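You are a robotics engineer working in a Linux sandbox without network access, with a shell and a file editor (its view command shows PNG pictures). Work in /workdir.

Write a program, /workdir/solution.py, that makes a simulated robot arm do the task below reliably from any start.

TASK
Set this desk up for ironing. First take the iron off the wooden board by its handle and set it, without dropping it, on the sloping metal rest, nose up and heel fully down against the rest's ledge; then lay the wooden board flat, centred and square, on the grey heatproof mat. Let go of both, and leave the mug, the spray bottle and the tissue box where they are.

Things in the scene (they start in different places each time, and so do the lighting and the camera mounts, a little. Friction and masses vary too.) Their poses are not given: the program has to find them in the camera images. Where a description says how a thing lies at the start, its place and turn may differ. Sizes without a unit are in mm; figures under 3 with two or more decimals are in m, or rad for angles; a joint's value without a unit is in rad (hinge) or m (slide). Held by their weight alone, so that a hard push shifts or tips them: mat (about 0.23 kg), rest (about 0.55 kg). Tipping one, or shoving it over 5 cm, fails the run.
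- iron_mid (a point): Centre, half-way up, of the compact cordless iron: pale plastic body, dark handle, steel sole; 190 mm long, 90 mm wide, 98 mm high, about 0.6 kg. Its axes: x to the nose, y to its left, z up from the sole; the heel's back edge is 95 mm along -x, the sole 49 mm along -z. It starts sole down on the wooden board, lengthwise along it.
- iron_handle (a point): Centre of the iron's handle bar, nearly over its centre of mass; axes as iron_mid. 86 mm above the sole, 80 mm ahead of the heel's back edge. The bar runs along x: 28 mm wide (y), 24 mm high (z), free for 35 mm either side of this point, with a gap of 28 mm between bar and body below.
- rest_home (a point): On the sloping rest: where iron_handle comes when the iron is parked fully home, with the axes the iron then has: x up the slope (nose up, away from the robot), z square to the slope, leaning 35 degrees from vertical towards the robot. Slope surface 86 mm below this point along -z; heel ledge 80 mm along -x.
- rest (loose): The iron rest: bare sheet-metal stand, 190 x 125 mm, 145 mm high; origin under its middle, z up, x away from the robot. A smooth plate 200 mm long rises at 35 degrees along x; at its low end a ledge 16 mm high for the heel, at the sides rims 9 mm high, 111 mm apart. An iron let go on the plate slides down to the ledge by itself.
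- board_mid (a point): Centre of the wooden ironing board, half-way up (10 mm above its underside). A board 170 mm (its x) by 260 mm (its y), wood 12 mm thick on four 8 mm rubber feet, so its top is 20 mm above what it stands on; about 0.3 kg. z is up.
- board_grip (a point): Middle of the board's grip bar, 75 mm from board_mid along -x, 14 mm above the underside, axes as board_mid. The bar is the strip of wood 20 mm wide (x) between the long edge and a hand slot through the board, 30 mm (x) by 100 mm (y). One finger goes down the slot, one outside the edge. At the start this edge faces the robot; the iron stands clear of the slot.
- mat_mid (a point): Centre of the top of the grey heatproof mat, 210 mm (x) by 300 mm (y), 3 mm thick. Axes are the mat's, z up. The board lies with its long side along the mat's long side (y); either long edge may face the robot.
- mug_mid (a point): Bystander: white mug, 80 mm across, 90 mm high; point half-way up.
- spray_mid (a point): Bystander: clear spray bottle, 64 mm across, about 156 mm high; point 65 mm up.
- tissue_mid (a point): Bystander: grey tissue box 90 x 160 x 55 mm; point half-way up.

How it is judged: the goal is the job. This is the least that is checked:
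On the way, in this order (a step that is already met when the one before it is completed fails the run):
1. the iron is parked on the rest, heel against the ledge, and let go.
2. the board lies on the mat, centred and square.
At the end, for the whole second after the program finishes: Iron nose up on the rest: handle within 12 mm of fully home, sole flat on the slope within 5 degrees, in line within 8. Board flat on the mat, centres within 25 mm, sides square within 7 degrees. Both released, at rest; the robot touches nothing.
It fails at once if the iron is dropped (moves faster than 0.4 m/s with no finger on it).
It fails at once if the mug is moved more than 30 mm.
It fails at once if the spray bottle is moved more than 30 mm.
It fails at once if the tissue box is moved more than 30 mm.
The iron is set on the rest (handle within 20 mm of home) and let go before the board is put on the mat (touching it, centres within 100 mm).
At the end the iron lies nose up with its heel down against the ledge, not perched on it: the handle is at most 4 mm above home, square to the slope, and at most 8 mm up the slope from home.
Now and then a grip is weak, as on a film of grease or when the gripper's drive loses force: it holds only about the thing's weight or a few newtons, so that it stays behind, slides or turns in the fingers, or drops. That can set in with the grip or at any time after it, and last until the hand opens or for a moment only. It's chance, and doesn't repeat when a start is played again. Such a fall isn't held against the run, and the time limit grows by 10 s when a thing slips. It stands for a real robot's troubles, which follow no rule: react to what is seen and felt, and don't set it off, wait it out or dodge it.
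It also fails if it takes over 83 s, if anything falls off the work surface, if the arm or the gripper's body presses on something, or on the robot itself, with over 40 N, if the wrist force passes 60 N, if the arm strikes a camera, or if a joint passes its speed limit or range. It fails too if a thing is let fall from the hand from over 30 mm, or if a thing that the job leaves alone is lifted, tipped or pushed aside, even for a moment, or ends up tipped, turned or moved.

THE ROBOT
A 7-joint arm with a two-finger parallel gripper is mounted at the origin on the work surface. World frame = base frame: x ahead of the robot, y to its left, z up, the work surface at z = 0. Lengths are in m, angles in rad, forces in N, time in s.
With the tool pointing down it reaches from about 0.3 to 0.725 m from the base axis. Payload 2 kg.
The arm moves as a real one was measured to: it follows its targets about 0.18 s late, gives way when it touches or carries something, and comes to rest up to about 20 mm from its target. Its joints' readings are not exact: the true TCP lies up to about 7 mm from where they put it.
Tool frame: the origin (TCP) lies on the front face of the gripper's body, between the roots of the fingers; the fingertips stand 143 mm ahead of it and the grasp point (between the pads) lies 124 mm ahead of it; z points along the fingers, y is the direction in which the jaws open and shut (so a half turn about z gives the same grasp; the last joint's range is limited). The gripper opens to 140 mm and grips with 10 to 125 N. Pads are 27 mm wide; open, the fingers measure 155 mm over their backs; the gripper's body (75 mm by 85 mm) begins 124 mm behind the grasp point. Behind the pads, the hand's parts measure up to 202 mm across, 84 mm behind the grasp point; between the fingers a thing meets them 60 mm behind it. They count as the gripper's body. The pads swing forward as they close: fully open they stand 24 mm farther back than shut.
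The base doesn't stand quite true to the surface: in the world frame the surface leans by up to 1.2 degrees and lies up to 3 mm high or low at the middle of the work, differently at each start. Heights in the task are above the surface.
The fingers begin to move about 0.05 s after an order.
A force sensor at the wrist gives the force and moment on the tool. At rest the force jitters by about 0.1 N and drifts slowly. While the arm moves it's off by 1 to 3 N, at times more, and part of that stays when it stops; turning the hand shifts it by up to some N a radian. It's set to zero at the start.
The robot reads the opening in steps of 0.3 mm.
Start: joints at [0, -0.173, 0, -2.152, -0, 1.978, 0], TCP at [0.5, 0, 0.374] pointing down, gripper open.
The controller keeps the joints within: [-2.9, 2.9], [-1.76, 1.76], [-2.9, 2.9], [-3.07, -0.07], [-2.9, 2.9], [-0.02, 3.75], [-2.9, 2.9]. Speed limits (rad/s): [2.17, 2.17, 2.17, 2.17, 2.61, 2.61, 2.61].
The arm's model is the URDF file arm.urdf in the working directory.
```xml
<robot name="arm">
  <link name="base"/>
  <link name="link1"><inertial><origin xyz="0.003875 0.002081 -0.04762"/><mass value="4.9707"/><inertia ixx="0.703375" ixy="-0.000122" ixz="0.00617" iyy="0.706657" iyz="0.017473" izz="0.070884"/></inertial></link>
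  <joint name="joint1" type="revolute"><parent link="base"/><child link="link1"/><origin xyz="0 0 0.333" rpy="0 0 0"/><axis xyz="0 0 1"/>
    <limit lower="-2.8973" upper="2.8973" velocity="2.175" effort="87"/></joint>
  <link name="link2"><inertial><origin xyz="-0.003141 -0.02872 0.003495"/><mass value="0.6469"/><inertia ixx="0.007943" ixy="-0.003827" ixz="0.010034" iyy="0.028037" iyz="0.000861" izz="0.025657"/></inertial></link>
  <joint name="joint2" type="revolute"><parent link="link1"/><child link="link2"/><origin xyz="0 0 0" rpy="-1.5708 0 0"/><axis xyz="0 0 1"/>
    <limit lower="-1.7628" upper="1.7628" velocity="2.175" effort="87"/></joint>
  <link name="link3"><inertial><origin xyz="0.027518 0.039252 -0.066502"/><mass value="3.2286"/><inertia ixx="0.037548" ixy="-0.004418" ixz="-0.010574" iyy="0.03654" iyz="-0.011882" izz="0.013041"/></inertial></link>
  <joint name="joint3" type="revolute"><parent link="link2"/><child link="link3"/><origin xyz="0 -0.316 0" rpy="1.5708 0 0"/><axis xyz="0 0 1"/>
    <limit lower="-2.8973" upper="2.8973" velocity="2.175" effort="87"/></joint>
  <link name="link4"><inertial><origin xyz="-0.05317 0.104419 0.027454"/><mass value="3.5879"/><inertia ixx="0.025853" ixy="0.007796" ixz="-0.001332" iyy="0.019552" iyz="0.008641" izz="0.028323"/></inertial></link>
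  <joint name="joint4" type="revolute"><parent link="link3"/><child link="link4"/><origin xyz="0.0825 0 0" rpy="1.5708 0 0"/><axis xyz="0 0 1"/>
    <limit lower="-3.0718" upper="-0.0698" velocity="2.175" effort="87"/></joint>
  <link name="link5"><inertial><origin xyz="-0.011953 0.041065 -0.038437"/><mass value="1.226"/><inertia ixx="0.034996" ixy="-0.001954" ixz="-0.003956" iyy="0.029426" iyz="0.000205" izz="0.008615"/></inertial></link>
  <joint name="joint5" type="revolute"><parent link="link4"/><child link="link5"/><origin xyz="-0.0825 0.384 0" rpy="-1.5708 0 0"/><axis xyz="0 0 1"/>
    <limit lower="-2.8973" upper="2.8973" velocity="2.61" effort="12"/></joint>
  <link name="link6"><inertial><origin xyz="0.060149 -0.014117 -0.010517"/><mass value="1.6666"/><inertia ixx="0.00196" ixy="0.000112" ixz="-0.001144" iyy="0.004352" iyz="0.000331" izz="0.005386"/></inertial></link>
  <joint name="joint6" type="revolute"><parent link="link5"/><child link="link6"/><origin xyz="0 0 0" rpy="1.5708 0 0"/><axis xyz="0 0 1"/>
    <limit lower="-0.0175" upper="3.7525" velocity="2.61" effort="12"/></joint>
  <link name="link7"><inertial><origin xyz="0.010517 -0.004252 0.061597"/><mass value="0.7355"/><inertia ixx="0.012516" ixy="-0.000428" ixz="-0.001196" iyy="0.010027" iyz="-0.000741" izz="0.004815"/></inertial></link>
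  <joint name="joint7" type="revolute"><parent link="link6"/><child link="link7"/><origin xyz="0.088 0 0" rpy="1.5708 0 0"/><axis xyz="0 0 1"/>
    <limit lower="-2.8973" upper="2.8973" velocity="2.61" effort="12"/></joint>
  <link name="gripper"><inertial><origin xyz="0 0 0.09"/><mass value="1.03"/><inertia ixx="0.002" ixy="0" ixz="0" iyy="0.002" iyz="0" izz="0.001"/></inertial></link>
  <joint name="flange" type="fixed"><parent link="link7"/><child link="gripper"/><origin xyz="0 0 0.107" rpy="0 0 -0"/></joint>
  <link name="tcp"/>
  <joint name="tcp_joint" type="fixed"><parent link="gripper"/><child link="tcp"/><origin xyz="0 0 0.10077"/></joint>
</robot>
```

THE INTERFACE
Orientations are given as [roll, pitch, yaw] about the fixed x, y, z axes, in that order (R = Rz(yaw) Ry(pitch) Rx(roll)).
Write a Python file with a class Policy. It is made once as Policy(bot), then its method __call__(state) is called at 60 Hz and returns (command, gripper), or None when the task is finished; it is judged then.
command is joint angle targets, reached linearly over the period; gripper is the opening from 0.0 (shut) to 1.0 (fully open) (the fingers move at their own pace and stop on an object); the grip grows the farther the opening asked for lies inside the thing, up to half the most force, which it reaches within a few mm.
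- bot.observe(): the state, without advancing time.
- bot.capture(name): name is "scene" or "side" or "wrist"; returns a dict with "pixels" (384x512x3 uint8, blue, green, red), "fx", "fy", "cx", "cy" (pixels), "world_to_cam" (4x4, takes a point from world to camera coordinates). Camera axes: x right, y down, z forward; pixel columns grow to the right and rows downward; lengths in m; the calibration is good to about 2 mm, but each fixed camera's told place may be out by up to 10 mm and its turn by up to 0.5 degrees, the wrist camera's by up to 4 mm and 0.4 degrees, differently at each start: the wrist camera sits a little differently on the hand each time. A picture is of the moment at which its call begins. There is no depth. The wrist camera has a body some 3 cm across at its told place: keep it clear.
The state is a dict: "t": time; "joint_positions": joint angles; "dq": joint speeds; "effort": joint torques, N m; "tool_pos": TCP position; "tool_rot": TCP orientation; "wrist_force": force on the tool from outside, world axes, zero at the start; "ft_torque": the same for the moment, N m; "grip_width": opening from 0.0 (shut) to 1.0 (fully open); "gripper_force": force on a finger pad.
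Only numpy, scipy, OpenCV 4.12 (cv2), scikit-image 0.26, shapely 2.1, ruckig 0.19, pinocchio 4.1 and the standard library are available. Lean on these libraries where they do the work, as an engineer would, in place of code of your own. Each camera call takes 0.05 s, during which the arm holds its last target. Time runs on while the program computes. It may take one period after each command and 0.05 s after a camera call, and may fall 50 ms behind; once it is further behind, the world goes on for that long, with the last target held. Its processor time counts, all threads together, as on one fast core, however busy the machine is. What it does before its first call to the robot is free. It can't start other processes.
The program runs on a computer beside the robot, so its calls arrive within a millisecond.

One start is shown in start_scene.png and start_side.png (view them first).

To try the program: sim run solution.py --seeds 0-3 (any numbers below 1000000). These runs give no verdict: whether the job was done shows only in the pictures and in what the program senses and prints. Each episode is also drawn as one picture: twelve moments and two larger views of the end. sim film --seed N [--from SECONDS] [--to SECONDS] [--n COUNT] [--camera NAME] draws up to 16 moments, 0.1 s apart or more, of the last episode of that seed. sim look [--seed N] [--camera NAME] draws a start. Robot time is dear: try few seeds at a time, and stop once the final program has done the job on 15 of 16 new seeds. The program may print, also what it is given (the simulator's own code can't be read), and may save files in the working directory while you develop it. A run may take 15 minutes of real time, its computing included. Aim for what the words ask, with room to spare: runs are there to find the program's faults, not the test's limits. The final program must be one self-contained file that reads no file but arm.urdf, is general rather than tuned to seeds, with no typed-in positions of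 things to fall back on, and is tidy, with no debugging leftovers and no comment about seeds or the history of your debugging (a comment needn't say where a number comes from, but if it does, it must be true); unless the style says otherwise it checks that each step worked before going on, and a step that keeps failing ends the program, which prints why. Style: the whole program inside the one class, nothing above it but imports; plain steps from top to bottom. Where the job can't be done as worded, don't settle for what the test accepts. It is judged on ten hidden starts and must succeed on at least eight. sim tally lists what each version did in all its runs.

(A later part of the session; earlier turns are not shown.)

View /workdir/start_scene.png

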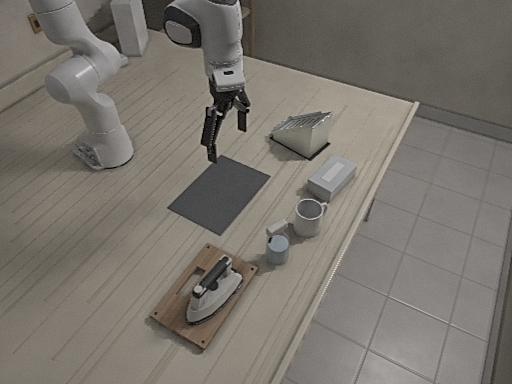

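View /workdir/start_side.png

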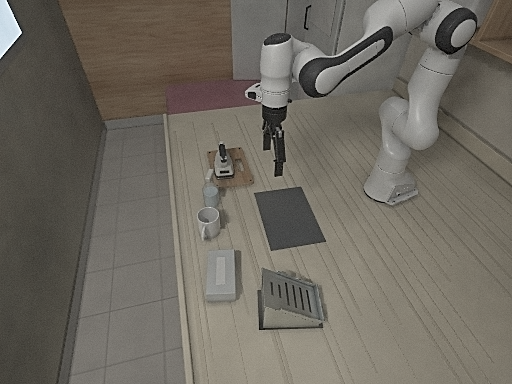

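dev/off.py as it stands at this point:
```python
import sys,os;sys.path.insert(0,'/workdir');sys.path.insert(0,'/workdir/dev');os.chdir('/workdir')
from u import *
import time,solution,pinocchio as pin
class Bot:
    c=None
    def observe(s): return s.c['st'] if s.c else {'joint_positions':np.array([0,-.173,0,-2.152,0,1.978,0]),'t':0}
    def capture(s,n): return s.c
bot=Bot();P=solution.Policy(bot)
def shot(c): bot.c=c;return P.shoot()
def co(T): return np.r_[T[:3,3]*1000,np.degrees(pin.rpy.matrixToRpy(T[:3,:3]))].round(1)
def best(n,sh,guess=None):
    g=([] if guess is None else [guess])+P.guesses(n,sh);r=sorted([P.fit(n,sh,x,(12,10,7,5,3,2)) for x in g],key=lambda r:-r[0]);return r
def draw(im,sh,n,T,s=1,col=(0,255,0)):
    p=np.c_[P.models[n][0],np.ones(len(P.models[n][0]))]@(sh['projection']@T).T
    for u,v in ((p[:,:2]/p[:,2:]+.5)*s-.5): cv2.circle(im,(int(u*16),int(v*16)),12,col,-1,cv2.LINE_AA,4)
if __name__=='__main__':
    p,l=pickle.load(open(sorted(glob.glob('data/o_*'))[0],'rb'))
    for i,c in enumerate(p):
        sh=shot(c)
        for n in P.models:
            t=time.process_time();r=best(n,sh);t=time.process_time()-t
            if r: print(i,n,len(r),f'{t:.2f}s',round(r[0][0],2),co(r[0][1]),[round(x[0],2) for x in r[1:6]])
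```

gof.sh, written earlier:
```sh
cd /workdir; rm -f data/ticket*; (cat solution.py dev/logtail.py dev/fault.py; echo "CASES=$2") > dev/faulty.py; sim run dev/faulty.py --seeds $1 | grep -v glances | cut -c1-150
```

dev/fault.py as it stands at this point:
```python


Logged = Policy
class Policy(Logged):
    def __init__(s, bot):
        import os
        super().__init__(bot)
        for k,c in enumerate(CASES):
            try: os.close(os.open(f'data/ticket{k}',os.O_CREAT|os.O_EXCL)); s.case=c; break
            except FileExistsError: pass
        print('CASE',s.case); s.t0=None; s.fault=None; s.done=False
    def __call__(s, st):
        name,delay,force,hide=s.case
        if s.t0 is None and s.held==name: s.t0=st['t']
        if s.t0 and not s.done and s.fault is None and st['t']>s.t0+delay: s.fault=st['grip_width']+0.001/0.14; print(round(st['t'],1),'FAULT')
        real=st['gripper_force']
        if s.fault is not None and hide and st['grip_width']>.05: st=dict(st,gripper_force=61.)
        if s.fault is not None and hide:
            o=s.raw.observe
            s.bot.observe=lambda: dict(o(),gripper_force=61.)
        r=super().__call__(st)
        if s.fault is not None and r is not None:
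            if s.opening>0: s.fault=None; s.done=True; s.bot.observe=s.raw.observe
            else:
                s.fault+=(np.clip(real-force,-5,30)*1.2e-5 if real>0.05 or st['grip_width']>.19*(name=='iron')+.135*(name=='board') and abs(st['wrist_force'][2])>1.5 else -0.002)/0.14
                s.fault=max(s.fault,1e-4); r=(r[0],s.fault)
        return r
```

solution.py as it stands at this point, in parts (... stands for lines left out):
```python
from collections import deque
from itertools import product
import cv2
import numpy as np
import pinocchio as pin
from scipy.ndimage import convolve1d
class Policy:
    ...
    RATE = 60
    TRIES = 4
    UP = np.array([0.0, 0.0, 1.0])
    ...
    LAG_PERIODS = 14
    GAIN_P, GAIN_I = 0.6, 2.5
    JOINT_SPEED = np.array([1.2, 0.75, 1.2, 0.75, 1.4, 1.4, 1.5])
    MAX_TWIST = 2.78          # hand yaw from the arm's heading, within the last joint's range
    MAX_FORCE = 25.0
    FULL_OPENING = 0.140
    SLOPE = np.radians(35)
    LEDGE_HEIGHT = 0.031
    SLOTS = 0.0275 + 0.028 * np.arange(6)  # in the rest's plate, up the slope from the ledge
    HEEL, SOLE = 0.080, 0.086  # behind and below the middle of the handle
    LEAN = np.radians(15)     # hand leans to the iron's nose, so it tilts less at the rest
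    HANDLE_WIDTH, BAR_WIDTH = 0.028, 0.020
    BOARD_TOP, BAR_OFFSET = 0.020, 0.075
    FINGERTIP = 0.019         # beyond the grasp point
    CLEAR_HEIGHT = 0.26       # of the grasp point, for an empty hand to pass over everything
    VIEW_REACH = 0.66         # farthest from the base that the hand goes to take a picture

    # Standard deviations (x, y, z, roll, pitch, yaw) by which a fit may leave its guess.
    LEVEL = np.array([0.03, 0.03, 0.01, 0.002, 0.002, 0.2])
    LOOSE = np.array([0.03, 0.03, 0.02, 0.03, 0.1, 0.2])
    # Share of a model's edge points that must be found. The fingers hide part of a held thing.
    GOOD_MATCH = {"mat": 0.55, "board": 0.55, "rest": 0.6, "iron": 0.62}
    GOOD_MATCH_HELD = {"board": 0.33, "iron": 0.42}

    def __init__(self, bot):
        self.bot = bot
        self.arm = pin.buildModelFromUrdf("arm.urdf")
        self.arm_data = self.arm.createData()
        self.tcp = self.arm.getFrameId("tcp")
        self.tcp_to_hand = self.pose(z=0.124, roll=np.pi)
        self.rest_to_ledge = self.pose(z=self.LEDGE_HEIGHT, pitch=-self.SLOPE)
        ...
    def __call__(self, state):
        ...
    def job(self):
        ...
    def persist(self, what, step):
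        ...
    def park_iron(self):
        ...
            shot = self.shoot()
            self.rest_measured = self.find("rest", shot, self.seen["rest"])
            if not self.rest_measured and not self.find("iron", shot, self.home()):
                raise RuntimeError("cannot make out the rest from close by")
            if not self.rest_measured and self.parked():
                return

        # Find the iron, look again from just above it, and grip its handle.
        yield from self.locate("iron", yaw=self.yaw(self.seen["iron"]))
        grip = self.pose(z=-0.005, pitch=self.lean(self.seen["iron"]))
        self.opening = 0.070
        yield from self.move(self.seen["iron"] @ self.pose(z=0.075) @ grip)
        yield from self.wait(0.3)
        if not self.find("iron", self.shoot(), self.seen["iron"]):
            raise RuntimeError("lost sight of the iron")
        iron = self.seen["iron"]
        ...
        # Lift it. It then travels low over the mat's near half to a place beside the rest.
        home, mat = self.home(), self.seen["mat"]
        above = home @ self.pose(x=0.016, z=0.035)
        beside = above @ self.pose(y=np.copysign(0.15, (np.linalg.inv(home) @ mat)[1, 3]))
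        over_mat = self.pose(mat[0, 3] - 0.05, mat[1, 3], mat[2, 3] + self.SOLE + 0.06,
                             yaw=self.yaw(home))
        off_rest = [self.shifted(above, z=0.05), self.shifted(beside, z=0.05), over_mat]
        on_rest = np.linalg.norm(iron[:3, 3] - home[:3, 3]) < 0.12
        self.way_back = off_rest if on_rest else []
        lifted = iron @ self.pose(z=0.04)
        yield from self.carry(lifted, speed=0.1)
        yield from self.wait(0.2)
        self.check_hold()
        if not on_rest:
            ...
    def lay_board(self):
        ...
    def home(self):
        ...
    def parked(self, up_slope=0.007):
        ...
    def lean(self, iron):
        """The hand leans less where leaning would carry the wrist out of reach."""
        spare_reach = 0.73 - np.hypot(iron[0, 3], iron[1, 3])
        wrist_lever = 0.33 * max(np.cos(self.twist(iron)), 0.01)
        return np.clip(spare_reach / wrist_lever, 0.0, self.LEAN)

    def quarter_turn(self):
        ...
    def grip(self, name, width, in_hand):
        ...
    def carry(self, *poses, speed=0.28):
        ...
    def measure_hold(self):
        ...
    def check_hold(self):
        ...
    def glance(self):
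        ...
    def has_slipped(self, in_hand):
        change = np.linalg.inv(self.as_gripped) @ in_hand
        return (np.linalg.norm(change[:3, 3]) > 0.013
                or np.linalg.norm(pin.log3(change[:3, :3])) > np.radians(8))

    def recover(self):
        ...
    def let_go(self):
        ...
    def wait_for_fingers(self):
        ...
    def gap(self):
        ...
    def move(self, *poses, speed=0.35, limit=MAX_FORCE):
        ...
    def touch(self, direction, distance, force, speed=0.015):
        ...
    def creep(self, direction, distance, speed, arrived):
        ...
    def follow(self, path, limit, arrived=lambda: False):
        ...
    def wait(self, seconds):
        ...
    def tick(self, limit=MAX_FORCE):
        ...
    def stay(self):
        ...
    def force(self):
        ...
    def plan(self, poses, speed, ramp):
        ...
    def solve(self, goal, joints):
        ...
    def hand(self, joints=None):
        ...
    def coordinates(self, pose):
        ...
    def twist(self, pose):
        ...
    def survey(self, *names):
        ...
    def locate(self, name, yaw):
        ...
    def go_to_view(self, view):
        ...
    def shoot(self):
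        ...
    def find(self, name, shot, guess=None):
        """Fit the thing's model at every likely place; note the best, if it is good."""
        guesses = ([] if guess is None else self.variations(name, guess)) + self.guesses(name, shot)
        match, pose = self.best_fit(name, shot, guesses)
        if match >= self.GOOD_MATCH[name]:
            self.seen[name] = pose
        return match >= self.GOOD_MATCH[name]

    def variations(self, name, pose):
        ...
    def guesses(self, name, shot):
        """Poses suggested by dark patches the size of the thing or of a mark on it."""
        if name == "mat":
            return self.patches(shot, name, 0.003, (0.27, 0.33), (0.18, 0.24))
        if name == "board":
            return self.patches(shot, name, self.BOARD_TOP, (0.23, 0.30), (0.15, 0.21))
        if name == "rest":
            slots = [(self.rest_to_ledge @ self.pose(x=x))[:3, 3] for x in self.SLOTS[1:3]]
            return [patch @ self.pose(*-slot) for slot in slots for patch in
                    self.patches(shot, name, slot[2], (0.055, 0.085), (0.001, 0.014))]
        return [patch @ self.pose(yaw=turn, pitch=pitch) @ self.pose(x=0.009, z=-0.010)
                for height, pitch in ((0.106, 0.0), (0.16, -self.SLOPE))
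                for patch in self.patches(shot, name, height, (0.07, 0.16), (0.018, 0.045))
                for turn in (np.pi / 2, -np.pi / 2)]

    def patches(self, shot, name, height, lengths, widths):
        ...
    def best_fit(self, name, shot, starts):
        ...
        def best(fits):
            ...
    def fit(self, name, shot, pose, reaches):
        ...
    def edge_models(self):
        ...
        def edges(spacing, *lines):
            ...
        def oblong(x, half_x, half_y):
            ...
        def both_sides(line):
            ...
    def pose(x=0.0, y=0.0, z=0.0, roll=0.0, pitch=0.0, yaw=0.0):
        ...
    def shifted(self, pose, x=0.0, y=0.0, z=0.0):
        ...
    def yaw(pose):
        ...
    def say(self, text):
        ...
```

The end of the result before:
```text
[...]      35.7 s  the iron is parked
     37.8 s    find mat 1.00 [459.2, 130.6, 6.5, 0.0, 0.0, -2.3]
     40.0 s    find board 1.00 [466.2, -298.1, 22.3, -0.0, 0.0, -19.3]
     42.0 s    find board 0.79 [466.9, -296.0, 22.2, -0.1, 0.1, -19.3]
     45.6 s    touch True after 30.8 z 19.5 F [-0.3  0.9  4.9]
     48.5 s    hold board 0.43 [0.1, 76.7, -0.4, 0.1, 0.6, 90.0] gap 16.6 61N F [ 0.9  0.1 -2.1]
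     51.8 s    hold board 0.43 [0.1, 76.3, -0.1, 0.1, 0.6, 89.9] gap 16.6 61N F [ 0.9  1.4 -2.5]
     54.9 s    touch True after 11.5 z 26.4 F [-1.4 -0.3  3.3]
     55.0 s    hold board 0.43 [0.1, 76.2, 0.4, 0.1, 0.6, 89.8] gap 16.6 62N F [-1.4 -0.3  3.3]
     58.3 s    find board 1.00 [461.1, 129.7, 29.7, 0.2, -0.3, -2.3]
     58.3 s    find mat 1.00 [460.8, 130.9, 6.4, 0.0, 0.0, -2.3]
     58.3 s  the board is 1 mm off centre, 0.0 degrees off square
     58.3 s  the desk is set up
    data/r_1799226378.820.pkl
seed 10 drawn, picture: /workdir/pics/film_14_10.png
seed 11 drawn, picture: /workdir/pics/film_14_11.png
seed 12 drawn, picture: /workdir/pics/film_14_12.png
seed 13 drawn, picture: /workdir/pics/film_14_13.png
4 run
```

```bash
cd /workdir/dev; python3 - <<'E'
from off import *
for f,a,b in (('data/r_1799226184.106.pkl',13.3,16.5),('data/r_1799226386.213.pkl',28.2,31.2),('data/r_1799226384.095.pkl',36.8,38.5)):
    p,l,s=pickle.load(open(f,'rb'));print(f)
    l=[x for x in l if a<x[0]['t']<b]
    g=np.array([x[0]['gripper_force'] for x in l]);print(g.round(0).astype(int).tolist())
    for x in l[::12]: print(round(x[0]['t'],2),x[0]['wrist_force'].round(1),co(x[3]))
E
```

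```bash
cd /workdir; sim film --seed 12 --from 17 --to 30 --n 16 --camera side
```

```text
data/r_1799226184.106.pkl
[61, 61, 61, 61, 61, 61, 61, 61, 61, 61, 61, 61, 61, 61, 61, 61, 61, 61, 61, 61, 61, 61, 61, 61, 61, 61, 61, 61, 61, 61, 61, 61, 61, 61, 61, 61, 61, 61, 61, 61, 61, 61, 61, 61, 61, 61, 61, 61, 61, 61, 61, 61, 61, 61, 61, 61, 61, 61, 61, 61, 61, 61, 61, 61, 61, 61, 61, 61, 61, 61, 61, 61, 61, 61, 61, 61, 61, 61, 61, 61, 61, 61, 61, 61, 61, 61, 61, 61, 61, 61, 61, 61, 61, 61, 61, 61, 61, 61, 61, 61, 61, 61, 61, 61, 61, 61, 61, 61, 61, 61, 61, 61, 61, 61, 61, 61, 62, 62, 62, 62, 62, 62, 62, 62, 62, 62, 62, 62, 62, 62, 62, 62, 62, 62, 62, 62, 62, 62, 62, 62, 62, 62, 62, 62, 62, 62, 62, 62, 62, 62, 62, 62, 62, 62, 62, 62, 62, 62, 62, 62, 62, 62, 62]
13.38 [-0.2 -1.  -6.5] [ 466.8 -288.8  141.9    2.1   14.8  -75.4]
13.62 [ 0.1 -0.  -6.4] [ 465.9 -288.4  139.2    1.9   15.   -75.4]
13.82 [ 0.8 -0.4 -6.2] [ 463.8 -290.4  139.     1.6   14.9  -75.5]
14.07 [-1.  -4.  -6.4] [ 442.2 -280.3  139.1    0.8   15.2  -73.6]
14.28 [-2.9 -2.3 -6. ] [ 427.7 -231.8  143.1    0.9   15.5  -63.5]
14.53 [-0.   3.3 -8. ] [ 427.9 -144.3  147.3    0.5   15.4  -48.4]
14.72 [-0.8 -0.9 -6.2] [423.8 -97.7 145.7   0.4  15.3 -36.1]
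14.97 [ 0.4  0.4 -5. ] [424.7 -29.  145.4   0.3  15.1 -21.4]
15.18 [ 1.9  1.6 -7.8] [425.3  27.4 148.   -0.1  13.8 -11.5]
15.43 [ 1.2  2.  -7.2] [430.4  94.2 154.5  -0.6   5.9  -5.9]
15.62 [ 0.  -1.8 -7.4] [427.2 142.6 167.4  -1.3  -3.1  -6.3]
15.88 [-0.7  2.5 -5.1] [418.1 209.8 182.4  -0.8 -14.   -6.4]
16.07 [-1.4  0.9 -6.1] [417.3 238.  187.7  -0.2 -18.5  -6.5]
16.38 [ 0.1 -0.1 -6.1] [421.1 242.8 190.    0.2 -19.9  -6.9]
data/r_1799226386.213.pkl
[62, 62, 62, 62, 62, 62, 62, 62, 62, 62, 62, 62, 62, 62, 62, 62, 62, 62, 62, 62, 62, 62, 62, 62, 62, 62, 62, 62, 62, 62, 62, 62, 62, 62, 62, 62, 62, 62, 62, 62, 62, 62, 62, 62, 62, 62, 62, 62, 62, 62, 62, 62, 62, 62, 62, 62, 62, 62, 62, 62, 62, 62, 62, 62, 62, 62, 62, 62, 62, 62, 62, 62, 62, 62, 62, 62, 62, 62, 62, 62, 62, 62, 62, 62, 62, 62, 62, 62, 62, 62, 62, 62, 62, 62, 62, 62, 62, 62, 62, 62, 62, 62, 62, 62, 62, 62, 62, 62, 62, 62, 62, 62, 62, 62, 62, 62, 62, 62, 62, 62, 62, 62, 62, 62, 61, 61, 61, 62, 61, 62, 62, 61, 61, 61, 61, 61, 61, 61, 61, 61, 61, 61, 61, 61, 61, 61, 61, 61, 61, 61, 61, 61, 61]
28.26 [-0.   0.  -4.8] [510.8 249.2 123.9  -0.   13.5   7.8]
28.51 [-0.6 -0.1 -5.3] [510.2 248.8 122.   -0.1  13.7   7.8]
28.71 [ 1.   0.2 -5.2] [509.9 248.9 122.   -0.1  13.7   7.8]
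28.96 [ 0.4  1.3 -5.2] [484.9 246.2 122.2  -0.5  14.9   8.4]
29.16 [-2.9  1.3 -4.9] [453.9 227.  126.4  -0.6  15.    7.6]
29.41 [-0.7  1.2 -3.6] [444.  161.5 135.1   0.2  14.8   4.7]
29.61 [ 0.4 -0.7 -4.9] [448.7  97.4 137.2   0.3  14.8   3.6]
29.86 [-0.1  0.2 -5.4] [449.1  40.6 139.6   0.3  14.6   2.3]
30.06 [ 0.5 -2.6 -5.9] [452.1  21.1 145.8   0.3  11.8   1.5]
30.31 [ 0.2 -1.7 -6.7] [455.6  72.  156.1  -0.1   2.9   2.6]
30.51 [-1.2  2.8 -4.9] [450.3 136.8 165.6  -0.9  -6.8   2.5]
30.76 [-1.5  0.3 -5.5] [443.1 183.7 175.2  -0.8 -15.9   2.2]
31.06 [-0.9  0.4 -4.4] [445.  208.4 180.7   0.  -19.8   2.1]
data/r_1799226384.095.pkl
[0, 0, 0, 0, 0, 0, 0, 0, 0, 0, 0, 0, 0, 0, 0, 0, 0, 0, 0, 0, 1, 0, 10, 30, 48, 61, 61, 61, 61, 61, 61, 61, 61, 61, 61, 47, 29, 20, 18, 17, 16, 16, 16, 16, 16, 16, 16, 16, 16, 16, 16, 16, 16, 16, 16, 16, 16, 16, 16, 16, 16, 16, 16, 16, 16, 16, 16, 16, 16, 16, 16, 16, 16, 16, 16, 16, 16, 16, 16, 16, 16, 16, 16, 16, 16, 16, 16, 16, 16, 16, 16, 16, 16, 16, 16, 25, 13, 14, 15, 14, 16]
36.82 [ 0.5 -0.4  0.2] [ 402.  -420.4   24.1    0.4   -0.2 -106.6]
37.02 [ 0.3 -0.3 -0. ] [ 401.3 -419.6   22.1    0.3   -0.1 -106.6]
37.22 [-2.4  2.2  6.5] [ 401.6 -419.8   22.1    0.3   -0.2 -106.6]
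37.42 [-0.4 -0.3  0.7] [ 401.7 -419.8   22.2    0.3   -0.2 -106.6]
37.62 [ 0.6 -0.6 -0.2] [ 401.7 -419.8   22.2    0.3   -0.2 -106.6]
37.82 [ 0.1 -0.7 -0.5] [ 401.6 -419.8   22.2    0.3   -0.2 -106.6]
38.02 [ 0.3 -0.5 -0.5] [ 401.6 -419.8   22.2    0.3   -0.2 -106.6]
38.22 [ 0.1 -0.3  0.9] [ 401.6 -419.8   22.1    0.3   -0.2 -106.6]
38.42 [ 0.7 -0.8  6.2] [ 401.8 -419.9   20.8    0.4   -0.2 -106.5]
```

```text
picture: /workdir/pics/part_0_12.png
```

View /workdir/pics/part_0_12.png

```bash
cd /workdir/dev; python3 - <<'E'
from off import *
for f,a,b in (('data/r_1799226184.106.pkl',13.2,18.5),('data/r_1799226386.213.pkl',28.1,33)):
    p,l,s=pickle.load(open(f,'rb'));print(f)
    for c in p:
        if a<c['st']['t']<b:
            sh=shot(c);h=np.linalg.inv(c['world_to_cam'])@p[2]['world_to_cam']@P.hand(p[2]['st']['joint_positions'])
            m,T=P.best_fit('iron',sh,P.variations('iron',h@c['in_hand']));print(round(c['st']['t'],2),round(m,2),co(np.linalg.inv(h)@T),round(c['st']['grip_width']*140,1))
E
```

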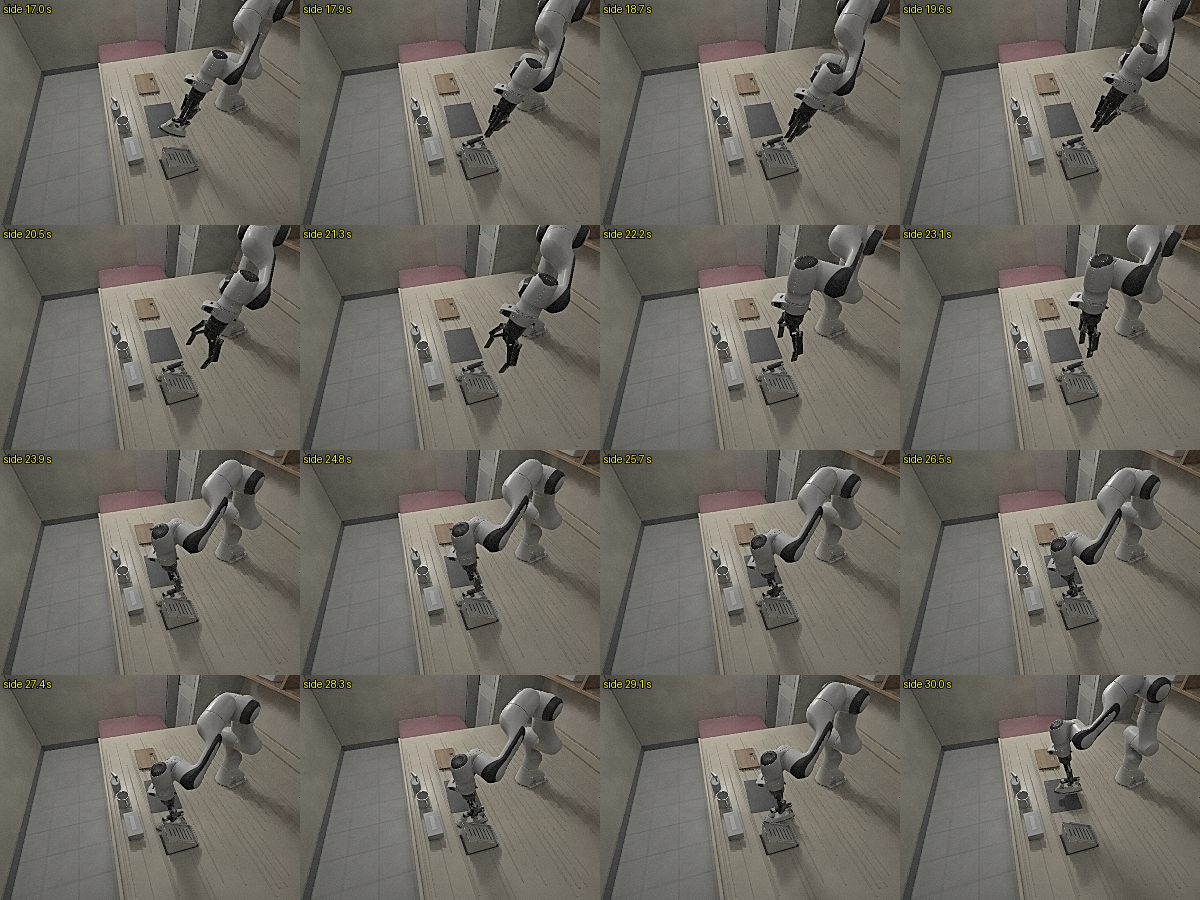

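```text
data/r_1799226184.106.pkl
13.31 0.66 [ -1.3  -1.6   2.6  -0.1 -14.9   0.2] 26.0
13.51 0.66 [ -1.3  -1.6   2.6  -0.1 -14.9   0.2] 26.0
13.97 0.67 [ -1.3  -1.7   2.9  -0.1 -15.    0.1] 26.0
14.44 0.68 [ -1.1  -1.6   2.7   0.  -15.1   0.2] 26.0
14.91 0.64 [ -1.   -1.7   3.6   0.  -15.1   0.3] 26.0
15.38 0.64 [ -1.1  -1.6   3.1  -0.1 -15.    0.3] 26.0
15.84 0.73 [ -1.2  -1.5   1.1  -0.2 -12.    0.4] 25.8
16.18 0.7 [ -1.1  -1.4   0.6  -0.3 -11.9   0.6] 25.8
18.0 0.72 [ -1.4  -1.8   2.6   0.1 -12.    0.2] 25.8
data/r_1799226386.213.pkl
28.16 0.68 [ -2.3  -1.8   3.5  -0.2 -14.9  -0. ] 25.8
28.36 0.69 [ -2.3  -1.8   3.5  -0.2 -14.9   0. ] 25.8
28.82 0.68 [ -2.3  -1.8   3.5  -0.2 -14.9   0.1] 25.8
29.27 0.68 [ -2.3  -1.8   2.8  -0.3 -14.9   0.1] 25.8
29.73 0.65 [ -2.3  -1.8   3.5  -0.3 -14.9   0.1] 25.8
30.19 0.68 [ -2.3  -1.7   3.7  -0.3 -14.9   0. ] 25.8
30.66 0.64 [ -2.7  -1.7   2.3  -0.5 -12.5   0.2] 25.8
30.98 0.66 [ -2.9  -1.7   2.   -0.5 -11.6   0.1] 25.8
32.79 0.66 [ -3.1  -1.9   3.7  -0.3 -11.6  -0. ] 25.8
```

```bash
cd /workdir; python3 - <<'E'
s=open('solution.py').read()
def rep(a,b):
    global s
    assert a in s,a
    s=s.replace(a,b)
rep('''        # Find the iron, look again from just above it, and grip its handle.
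''','''        # Find the iron, look again from just above it, and grip its handle. Gripping ahead of
        # the middle lessens the twist on the pads once the nose is raised.
''')
rep("grip = self.pose(z=-0.005, pitch","grip = self.pose(x=0.015, z=-0.005, pitch")
rep("spare_reach = 0.73 -","spare_reach = 0.715 -")
rep("> np.radians(8))","> np.radians(11))")
rep("on_rest = np.linalg.norm(iron[:3, 3] - home[:3, 3]) < 0.12","on_rest = np.all(np.abs((np.linalg.inv(home) @ iron)[:3, 3]) < (0.12, 0.07, 0.07))")
i=s.index("        guesses = ([] if guess");j=s.index("        if match >= self.GOOD_MATCH[name]:")
s=s[:i]+'''        starts = [] if guess is None else self.variations(name, guess)
        match, pose = self.best_fit(name, shot, starts)
        if match < self.SURE_MATCH:
            starts = [pose] * bool(starts) + self.guesses(name, shot)
            match, pose = self.best_fit(name, shot, starts)
'''+s[j:]
rep("            starts = [pose] * bool(starts) + self.guesses(name, shot)\n            match, pose = self.best_fit(name, shot, starts)\n","            searched = self.best_fit(name, shot, self.guesses(name, shot))\n            if searched[0] > match:\n                match, pose = searched\n")
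rep('''"""Fit the thing's model at every likely place; note the best, if it is good."""''','''"""Fit the model at the guess and, if in doubt, all over the picture. Note a good fit."""''')
rep('''"iron": 0.42}
''','''"iron": 0.42}
    SURE_MATCH = 0.93
''')
rep('''        return [patch @ self.pose(yaw=turn, pitch=pitch) @ self.pose(x=0.009, z=-0.010)
                for height, pitch in ((0.106, 0.0), (0.16, -self.SLOPE))
                for patch in self.patches(shot, name, height, (0.07, 0.16), (0.018, 0.045))
                for turn in (np.pi / 2, -np.pi / 2)]
''','''        # The iron stands level, leans over the edge of something, or lies on the slope.
        return [patch @ self.pose(roll=roll, pitch=pitch, yaw=turn) @ self.pose(x=0.009, z=-0.010)
                for height, pitch, rolls in ((0.106, 0, (0, 0.3, -0.3)), (0.16, -self.SLOPE, (0,)))
                for patch in self.patches(shot, name, height, (0.07, 0.16), (0.018, 0.045))
                for roll in rolls for turn in (np.pi / 2, -np.pi / 2)]
''')
open('solution.py','w').write(s)
E
cat > dev/fault.py <<'E'


Logged = Policy
class Policy(Logged):
    def __init__(s, bot):
        import os
        super().__init__(bot)
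        for k,c in enumerate(CASES):
            try: os.close(os.open(f'data/ticket{k}',os.O_CREAT|os.O_EXCL)); s.case=c; break
            except FileExistsError: pass
        print('CASE',s.case); s.t0=None; s.t1=None; s.w=None
    def __call__(s, st):
        name,phase,delay,kind=s.case
        if s.t0 is None and s.held==name and (phase=='grip' or not s.needs_firm_grip): s.t0=st['t']
        if s.t0 and s.t1 is None and st['t']>s.t0+delay: s.t1=st['t']; s.w=st['grip_width']; print(round(st['t'],1),'FAULT')
        on=s.t1 is not None and st['t']<s.t1+(0.05 if kind=='fake' else 0.3)
        if on and kind=='fake': st=dict(st,grip_width=st['grip_width']+0.05)
        r=super().__call__(st)
        if on and kind=='drop' and r is not None: r=(r[0],s.w+0.0048/0.14)
        return r
E
sh dev/gof.sh 14-17 "[('iron','rest',1.8,'fake'),('iron','rest',1.6,'drop'),('iron','rest',0.95,'drop'),('board','grip',3.0,'drop')]" | grep -v "touch\|hold board"
```

```text
seed 14: ran (73.28 s, 1.77 s of it while the program computed)
  peaks (forces smoothed over 0.04 s; joint_speed as a share of its limit): {'wrist_N': 6.91, 'joint_speed': 0.59}
  printed:
    CASE ('iron', 'rest', 1.8, 'fake')
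      1.9 s    find mat 1.00 [508.7, -98.1, 4.6, -0.0, -0.0, 6.0]
      1.9 s    find board 0.57 [512.0, 433.9, 16.1, -0.0, -0.0, 5.7]
      1.9 s    find rest 1.00 [456.5, -357.4, 3.9, -0.0, -0.0, -13.9]
      2.1 s    find iron 0.49 None
      4.7 s    find rest 1.00 [445.4, -355.5, 4.5, -0.0, -0.0, -13.6]
      8.2 s    find iron 0.91 [548.6, 458.0, 106.2, 1.1, -0.6, -88.4]
     11.5 s    find iron 0.97 [548.0, 455.1, 106.4, 0.9, -0.8, -88.4]
     15.3 s    hold iron 0.68 [-15.6, 0.1, 2.5, -0.3, -5.7, 0.4] gap 26.0 62N F [-0.2  0.3 -4. ]
     19.1 s    hold iron 0.71 [-15.6, 0.0, 1.0, -0.1, -5.4, 0.1] gap 26.0 62N F [-1.3 -1.  -5.2]
     20.9 s    hold iron 0.73 [-15.8, 0.0, 3.0, -0.1, -5.4, 0.2] gap 26.0 62N F [ 0.1  0.3 -5.3]
    21.0 FAULT
     21.0 s  a try to park the iron failed: the iron is slipping out of the fingers
     23.5 s    hold iron 0.70 [-15.7, -0.1, 1.4, -0.1, -5.4, 0.0] gap 26.0 62N F [-0.  -0.4 -4.8]
     27.4 s    hold iron 0.71 [-15.7, -0.1, 1.8, -0.2, -5.9, 0.1] gap 26.0 63N F [ 0.5  0.1 -2.2]
     30.9 s    find rest 1.00 [445.6, -355.2, 4.2, -0.0, -0.0, -13.5]
     32.7 s    find iron 0.99 [443.8, -97.6, 93.5, -0.5, -0.8, -13.6]
     34.0 s    find iron 0.93 [444.3, -96.9, 91.9, -0.1, -0.9, -13.7]
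     38.1 s    hold iron 0.66 [-15.7, -0.0, 0.4, 0.1, -15.1, 0.1] gap 26.0 62N F [ 0.4  0.2 -4.2]
     39.6 s    hold iron 0.66 [-15.6, 0.1, -1.1, 0.1, -14.9, 0.2] gap 26.0 62N F [-0.8 -0.6 -4.5]
     41.5 s    hold iron 0.65 [-15.6, 0.0, 0.7, 0.2, -14.7, 0.1] gap 26.0 62N F [ 0.2  0.2 -5.6]
     44.4 s    hold iron 0.68 [-15.7, 0.0, 0.1, 0.1, -14.9, 0.1] gap 26.0 62N F [-1.3  0.8 -2.6]
     44.4 s  iron from home: 17.9 mm up the slope, 0.0 mm aside, 2.6 mm above, tilted 0.5 and turned 0.0 degrees
     46.6 s    hold iron 0.68 [-15.6, 0.1, 0.2, 0.1, -14.9, 0.2] gap 26.0 62N F [ 1.7 -0.  -2.7]
     46.6 s  iron from home: -0.7 mm up the slope, -0.6 mm aside, 2.4 mm above, tilted 0.9 and turned 0.2 degrees
     48.5 s    find iron 0.93 [459.8, -358.0, 152.9, -1.2, -35.8, -12.7]
     48.5 s  iron from home: -0.5 mm up the slope, 0.6 mm aside, 2.1 mm above, tilted 1.1 and turned 0.6 degrees
     48.5 s  the iron is parked
     50.5 s    find mat 1.00 [507.1, -92.9, 3.0, -0.0, -0.0, 6.0]
     53.0 s    find board 0.95 [523.4, 445.0, 17.3, -0.0, -0.0, 5.6]
     54.8 s    find board 0.77 [521.5, 446.4, 18.9, -0.1, -0.1, 5.7]
     71.7 s    find board 1.00 [511.7, -96.2, 25.7, -0.2, -0.2, 6.0]
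     71.7 s    find mat 1.00 [507.3, -92.8, 2.7, -0.0, -0.0, 6.0]
     71.7 s  the board is 6 mm off centre, 0.0 degrees off square
     71.7 s  the desk is set up
    data/r_1799226625.016.pkl
seed 15: stopped at 83.00 s: out of time (83.0 s, 3.92 s of it while the program computed)
  peaks (forces smoothed over 0.04 s; joint_speed as a share of its limit): {'wrist_N': 9.32, 'joint_speed': 0.67}
  printed:
    CASE ('iron', 'rest', 0.95, 'drop')
      1.9 s    find mat 1.00 [447.3, 50.3, 2.0, 0.0, -0.0, -5.2]
      1.9 s    find board 0.72 [502.4, 398.8, 22.5, 0.0, 0.0, -5.9]
      1.9 s    find rest 1.00 [456.6, -388.2, -8.2, 0.0, -0.0, 12.7]
      2.1 s    find iron 0.58 None
      4.8 s    find rest 1.00 [444.9, -384.6, -4.4, 0.0, -0.0, 12.8]
      8.3 s    find iron 0.94 [526.2, 444.3, 115.2, 0.5, 1.4, -100.6]
     11.6 s    find iron 0.93 [516.8, 444.1, 116.0, 0.6, 0.4, -100.5]
     15.6 s    hold iron 0.67 [-16.5, -4.6, 0.4, 0.0, -15.0, 0.3] gap 26.0 61N F [-0.1 -0.2 -5.2]
     19.4 s    hold iron 0.70 [-16.8, -4.6, -0.3, -0.0, -14.9, -0.1] gap 26.0 61N F [-0.9 -1.3 -6.4]
    20.4 FAULT
     20.8 s  a try to park the iron failed: the iron is slipping out of the fingers
     21.2 s    hold iron 0.36 [-16.8, -4.6, -0.3, -0.0, -14.9, -0.1] gap 0.3 7N F [-0.7  0.7  6.8]
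     23.8 s    find rest 0.24 None
     23.8 s    find iron 0.89 [459.4, -388.9, 150.4, 21.2, -31.5, -14.5]
     23.8 s  iron from home: 1.9 mm up the slope, -7.4 mm aside, 7.7 mm above, tilted 6.0 and turned 23.0 degrees
     25.8 s    find iron 0.63 None
     28.2 s    find iron 0.50 None
     29.7 s    find iron 0.43 None
     31.4 s    find iron 0.64 [484.6, -441.4, 61.9, 30.0, -16.5, -22.4]
     33.8 s    find iron 0.38 None
     33.8 s  a try to park the iron failed: cannot make out the iron from close by
     36.1 s    find rest 0.30 None
     36.1 s    find iron 0.88 [459.2, -388.5, 150.5, 21.2, -31.5, -14.5]
     36.1 s  iron from home: 1.9 mm up the slope, -6.9 mm aside, 7.9 mm above, tilted 5.9 and turned 23.0 degrees
     38.0 s    find iron 0.71 [444.3, -385.2, 161.5, 18.8, -38.8, -14.3]
     40.1 s    find iron 0.99 [455.7, -387.6, 148.0, 21.3, -32.1, -14.7]
     44.1 s    hold iron 0.67 [-14.8, -4.7, -1.2, 0.6, -15.3, 0.1] gap 25.8 62N F [-0.2 -0.1 -6. ]
     45.4 s    hold iron 0.73 [-14.9, -4.5, -1.0, 0.6, -15.1, 0.0] gap 25.8 61N F [-0.9 -0.2 -6.6]
     48.1 s    hold iron 0.70 [-14.7, -4.6, -0.1, 0.7, -15.2, -0.0] gap 25.8 62N F [-1.5  0.3 -4.2]
     48.1 s  iron from home: 18.5 mm up the slope, -1.3 mm aside, 8.2 mm above, tilted 0.3 and turned 0.1 degrees
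     48.1 s  a try to park the iron failed: the sole is not down on the plate
     51.3 s    hold iron 0.67 [-14.8, -4.7, -1.2, 0.8, -15.2, 0.0] gap 25.8 61N F [ 0.  -0.3 -6.7]
     55.1 s    hold iron 0.64 [-14.7, -4.6, -1.3, 0.7, -15.7, 0.3] gap 25.8 62N F [-0.7  0.2 -2.9]
     59.2 s    find rest 1.00 [440.2, -395.2, -4.3, -0.0, -0.0, 12.2]
     61.5 s    find iron 0.93 [382.8, 40.1, 91.8, 0.6, -1.2, 13.2]
     62.8 s    find iron 0.89 [382.7, 40.8, 92.1, 1.0, -1.2, 13.2]
     66.8 s    hold iron 0.66 [-16.5, -4.6, -0.7, 0.2, -15.0, -0.1] gap 25.8 61N F [-0.2 -0.3 -6. ]
     68.8 s    hold iron 0.69 [-16.3, -4.6, -1.5, -0.0, -14.7, -0.1] gap 25.8 61N F [-1.2 -2.1 -6.9]
     70.5 s    hold iron 0.68 [-16.4, -4.6, -0.2, 0.1, -14.6, -0.2] gap 25.8 61N F [ 0.1  0.1 -6.9]
     73.6 s    hold iron 0.70 [-16.4, -4.6, -0.3, 0.2, -14.8, -0.2] gap 25.8 62N F [-1.2  0.1 -4.5]
     73.6 s  iron from home: 17.4 mm up the slope, 0.3 mm aside, 2.2 mm above, tilted 0.5 and turned 0.0 degrees
     76.0 s    hold iron 0.71 [-16.4, -4.6, -0.0, 0.2, -14.9, -0.2] gap 25.8 62N F [ 0.2  0.  -4. ]
     76.0 s  iron from home: -3.3 mm up the slope, -0.2 mm aside, 3.1 mm above, tilted 0.8 and turned 0.0 degrees
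     77.9 s    find iron 0.93 [452.4, -393.1, 143.6, 0.0, -35.8, 12.0]
     77.9 s  iron from home: -2.8 mm up the slope, -0.5 mm aside, 2.6 mm above, tilted 0.8 and turned 0.2 degrees
     77.9 s  the iron is parked
     80.6 s    find mat 0.99 [451.8, 63.3, 3.9, 0.1, -0.0, -5.2]
     82.8 s    find board 0.95 [517.1, 414.6, 26.5, 0.0, 0.0, -5.9]
seed 16: ran (65.16 s, 1.11 s of it while the program computed)
  peaks (forces smoothed over 0.04 s; joint_speed as a share of its limit): {'wrist_N': 14.06, 'joint_speed': 0.49}
  printed:
    CASE ('board', 'grip', 3.0, 'drop')
      1.9 s    find mat 1.00 [453.8, 26.4, 6.6, -0.0, -0.0, -1.1]
      1.9 s    find board 0.83 [583.2, -306.3, 34.4, -0.0, -0.0, 36.0]
      1.9 s    find rest 1.00 [456.9, 332.4, 2.8, -0.0, -0.0, 8.0]
      2.1 s    find iron 0.90 [590.2, -271.4, 114.3, -0.4, -1.6, -51.2]
      4.7 s    find rest 1.00 [463.7, 335.4, 3.9, -0.0, -0.0, 8.2]
      7.7 s    find iron 0.95 [579.7, -273.9, 115.9, -0.4, -1.1, -51.3]
      9.1 s    find iron 0.92 [580.2, -273.8, 114.9, -0.2, -0.9, -51.1]
     13.1 s    hold iron 0.68 [-15.6, -1.3, -0.2, -0.0, -14.3, 0.1] gap 26.0 61N F [-0.5 -0.1 -5.7]
     16.6 s    hold iron 0.68 [-15.5, -1.2, -0.8, -0.1, -14.0, 0.1] gap 26.0 61N F [ 0.1  2.  -5.9]
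     18.5 s    hold iron 0.66 [-15.8, -1.3, 0.7, 0.1, -13.9, 0.1] gap 26.0 61N F [ 0.5 -0.3 -6.2]
     21.5 s    hold iron 0.69 [-15.7, -1.1, -0.1, -0.1, -13.9, 0.3] gap 26.0 62N F [-1.3 -0.6 -3.7]
     21.5 s  iron from home: 16.9 mm up the slope, 0.0 mm aside, 1.3 mm above, tilted 0.2 and turned 0.2 degrees
     23.6 s    hold iron 0.69 [-15.7, -1.2, -0.1, -0.1, -14.0, 0.3] gap 26.0 62N F [ 0.9 -0.5 -2.5]
     23.6 s  iron from home: -1.2 mm up the slope, 0.8 mm aside, 2.0 mm above, tilted 0.6 and turned 0.3 degrees
     25.5 s    find iron 0.94 [478.1, 340.0, 152.3, -1.0, -35.1, 8.9]
     25.5 s  iron from home: -0.4 mm up the slope, 2.6 mm aside, 1.6 mm above, tilted 0.6 and turned 0.6 degrees
     25.5 s  the iron is parked
     27.6 s    find mat 1.00 [449.4, 28.7, 7.4, -0.0, 0.0, -1.0]
     29.8 s    find board 0.99 [573.5, -313.1, 28.0, -0.0, 0.0, 36.4]
     31.6 s    find board 0.73 [571.7, -310.8, 27.6, -0.1, 0.1, 36.7]
    39.9 FAULT
     40.0 s  a try to lay the board on the mat failed: the grip on the board has gone weak
     44.9 s    find mat 0.90 [449.3, 29.4, 6.6, -0.0, -0.0, -1.1]
     46.5 s    find board 0.99 [423.0, -241.7, 27.9, -0.2, -0.3, 0.4]
     48.4 s    find board 0.83 [422.7, -238.8, 27.5, -0.3, -0.2, 0.6]
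     63.5 s    find board 1.00 [450.0, 26.7, 29.9, -0.0, -0.1, -1.2]
     63.6 s    find mat 1.00 [449.7, 29.0, 7.5, -0.0, -0.0, -1.1]
     63.6 s  the board is 2 mm off centre, 0.2 degrees off square
     63.6 s  the desk is set up
    data/r_1799226613.966.pkl
seed 17: ran (45.12 s, 1.03 s of it while the program computed)
  peaks (forces smoothed over 0.04 s; joint_speed as a share of its limit): {'wrist_N': 8.91, 'joint_speed': 0.63}
  printed:
    CASE ('iron', 'rest', 1.6, 'drop')
      1.9 s    find mat 0.98 [550.7, 10.9, 5.8, 0.0, -0.0, -1.0]
      1.9 s    find board 0.86 [515.5, 306.0, 33.9, 0.0, 0.0, 5.0]
      1.9 s    find rest 1.00 [472.0, -415.5, -4.2, 0.0, -0.0, 4.3]
      2.1 s    find iron 0.89 [544.0, 337.7, 108.0, 0.6, 1.6, -83.4]
      4.8 s    find rest 1.00 [460.1, -415.3, -1.4, 0.0, -0.0, 4.2]
      8.0 s    find iron 1.00 [550.7, 338.9, 117.2, 0.8, 0.5, -83.9]
      9.4 s    find iron 0.93 [551.8, 337.6, 117.3, 1.0, 0.2, -84.0]
     13.2 s    hold iron 0.67 [-15.8, -1.1, 1.6, 0.0, -14.9, 0.1] gap 26.0 61N F [ 0.4 -0.  -5.6]
     16.4 s    hold iron 0.71 [-15.8, -0.9, 1.3, 0.0, -14.4, 0.2] gap 26.0 61N F [-1.8 -2.5 -7.5]
    18.1 FAULT
     18.3 s    hold iron 0.71 [-19.3, -0.6, -2.9, 0.7, -14.2, -0.1] gap 30.7 0N F [ 0.1  0.2 -5.3]
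     18.6 s  a try to park the iron failed: the iron is slipping out of the fingers
     18.9 s    hold iron 0.77 [-33.3, -2.1, -37.7, 0.7, -13.9, 0.7] gap 0.0 0N F [-0.3  0.1  0.3]
     21.5 s    find rest 0.28 None
     21.5 s    find iron 0.94 [472.8, -418.3, 146.4, 0.5, -35.2, 4.5]
     21.5 s  iron from home: -2.7 mm up the slope, -3.9 mm aside, 2.5 mm above, tilted 0.7 and turned 0.3 degrees
     24.1 s    find mat 0.96 [554.6, 10.0, 7.2, 0.0, -0.0, -0.9]
     25.9 s    find board 0.96 [527.1, 310.6, 29.4, 0.1, 0.0, 5.2]
     27.9 s    find board 0.76 [526.1, 312.0, 29.0, 0.2, 0.0, 5.0]
     43.5 s    find board 1.00 [557.5, 8.2, 30.1, 0.1, -0.0, -0.8]
     43.6 s    find mat 1.00 [554.7, 9.6, 6.6, 0.1, -0.0, -0.9]
     43.6 s  the board is 3 mm off centre, 0.1 degrees off square
     43.6 s  the desk is set up
    data/r_1799226589.245.pkl
seed 14 drawn, picture: /workdir/pics/film_18_14.png
seed 15 drawn, picture: /workdir/pics/film_18_15.png
seed 16 drawn, picture: /workdir/pics/film_18_16.png
seed 17 drawn, picture: /workdir/pics/film_18_17.png
4 run
```

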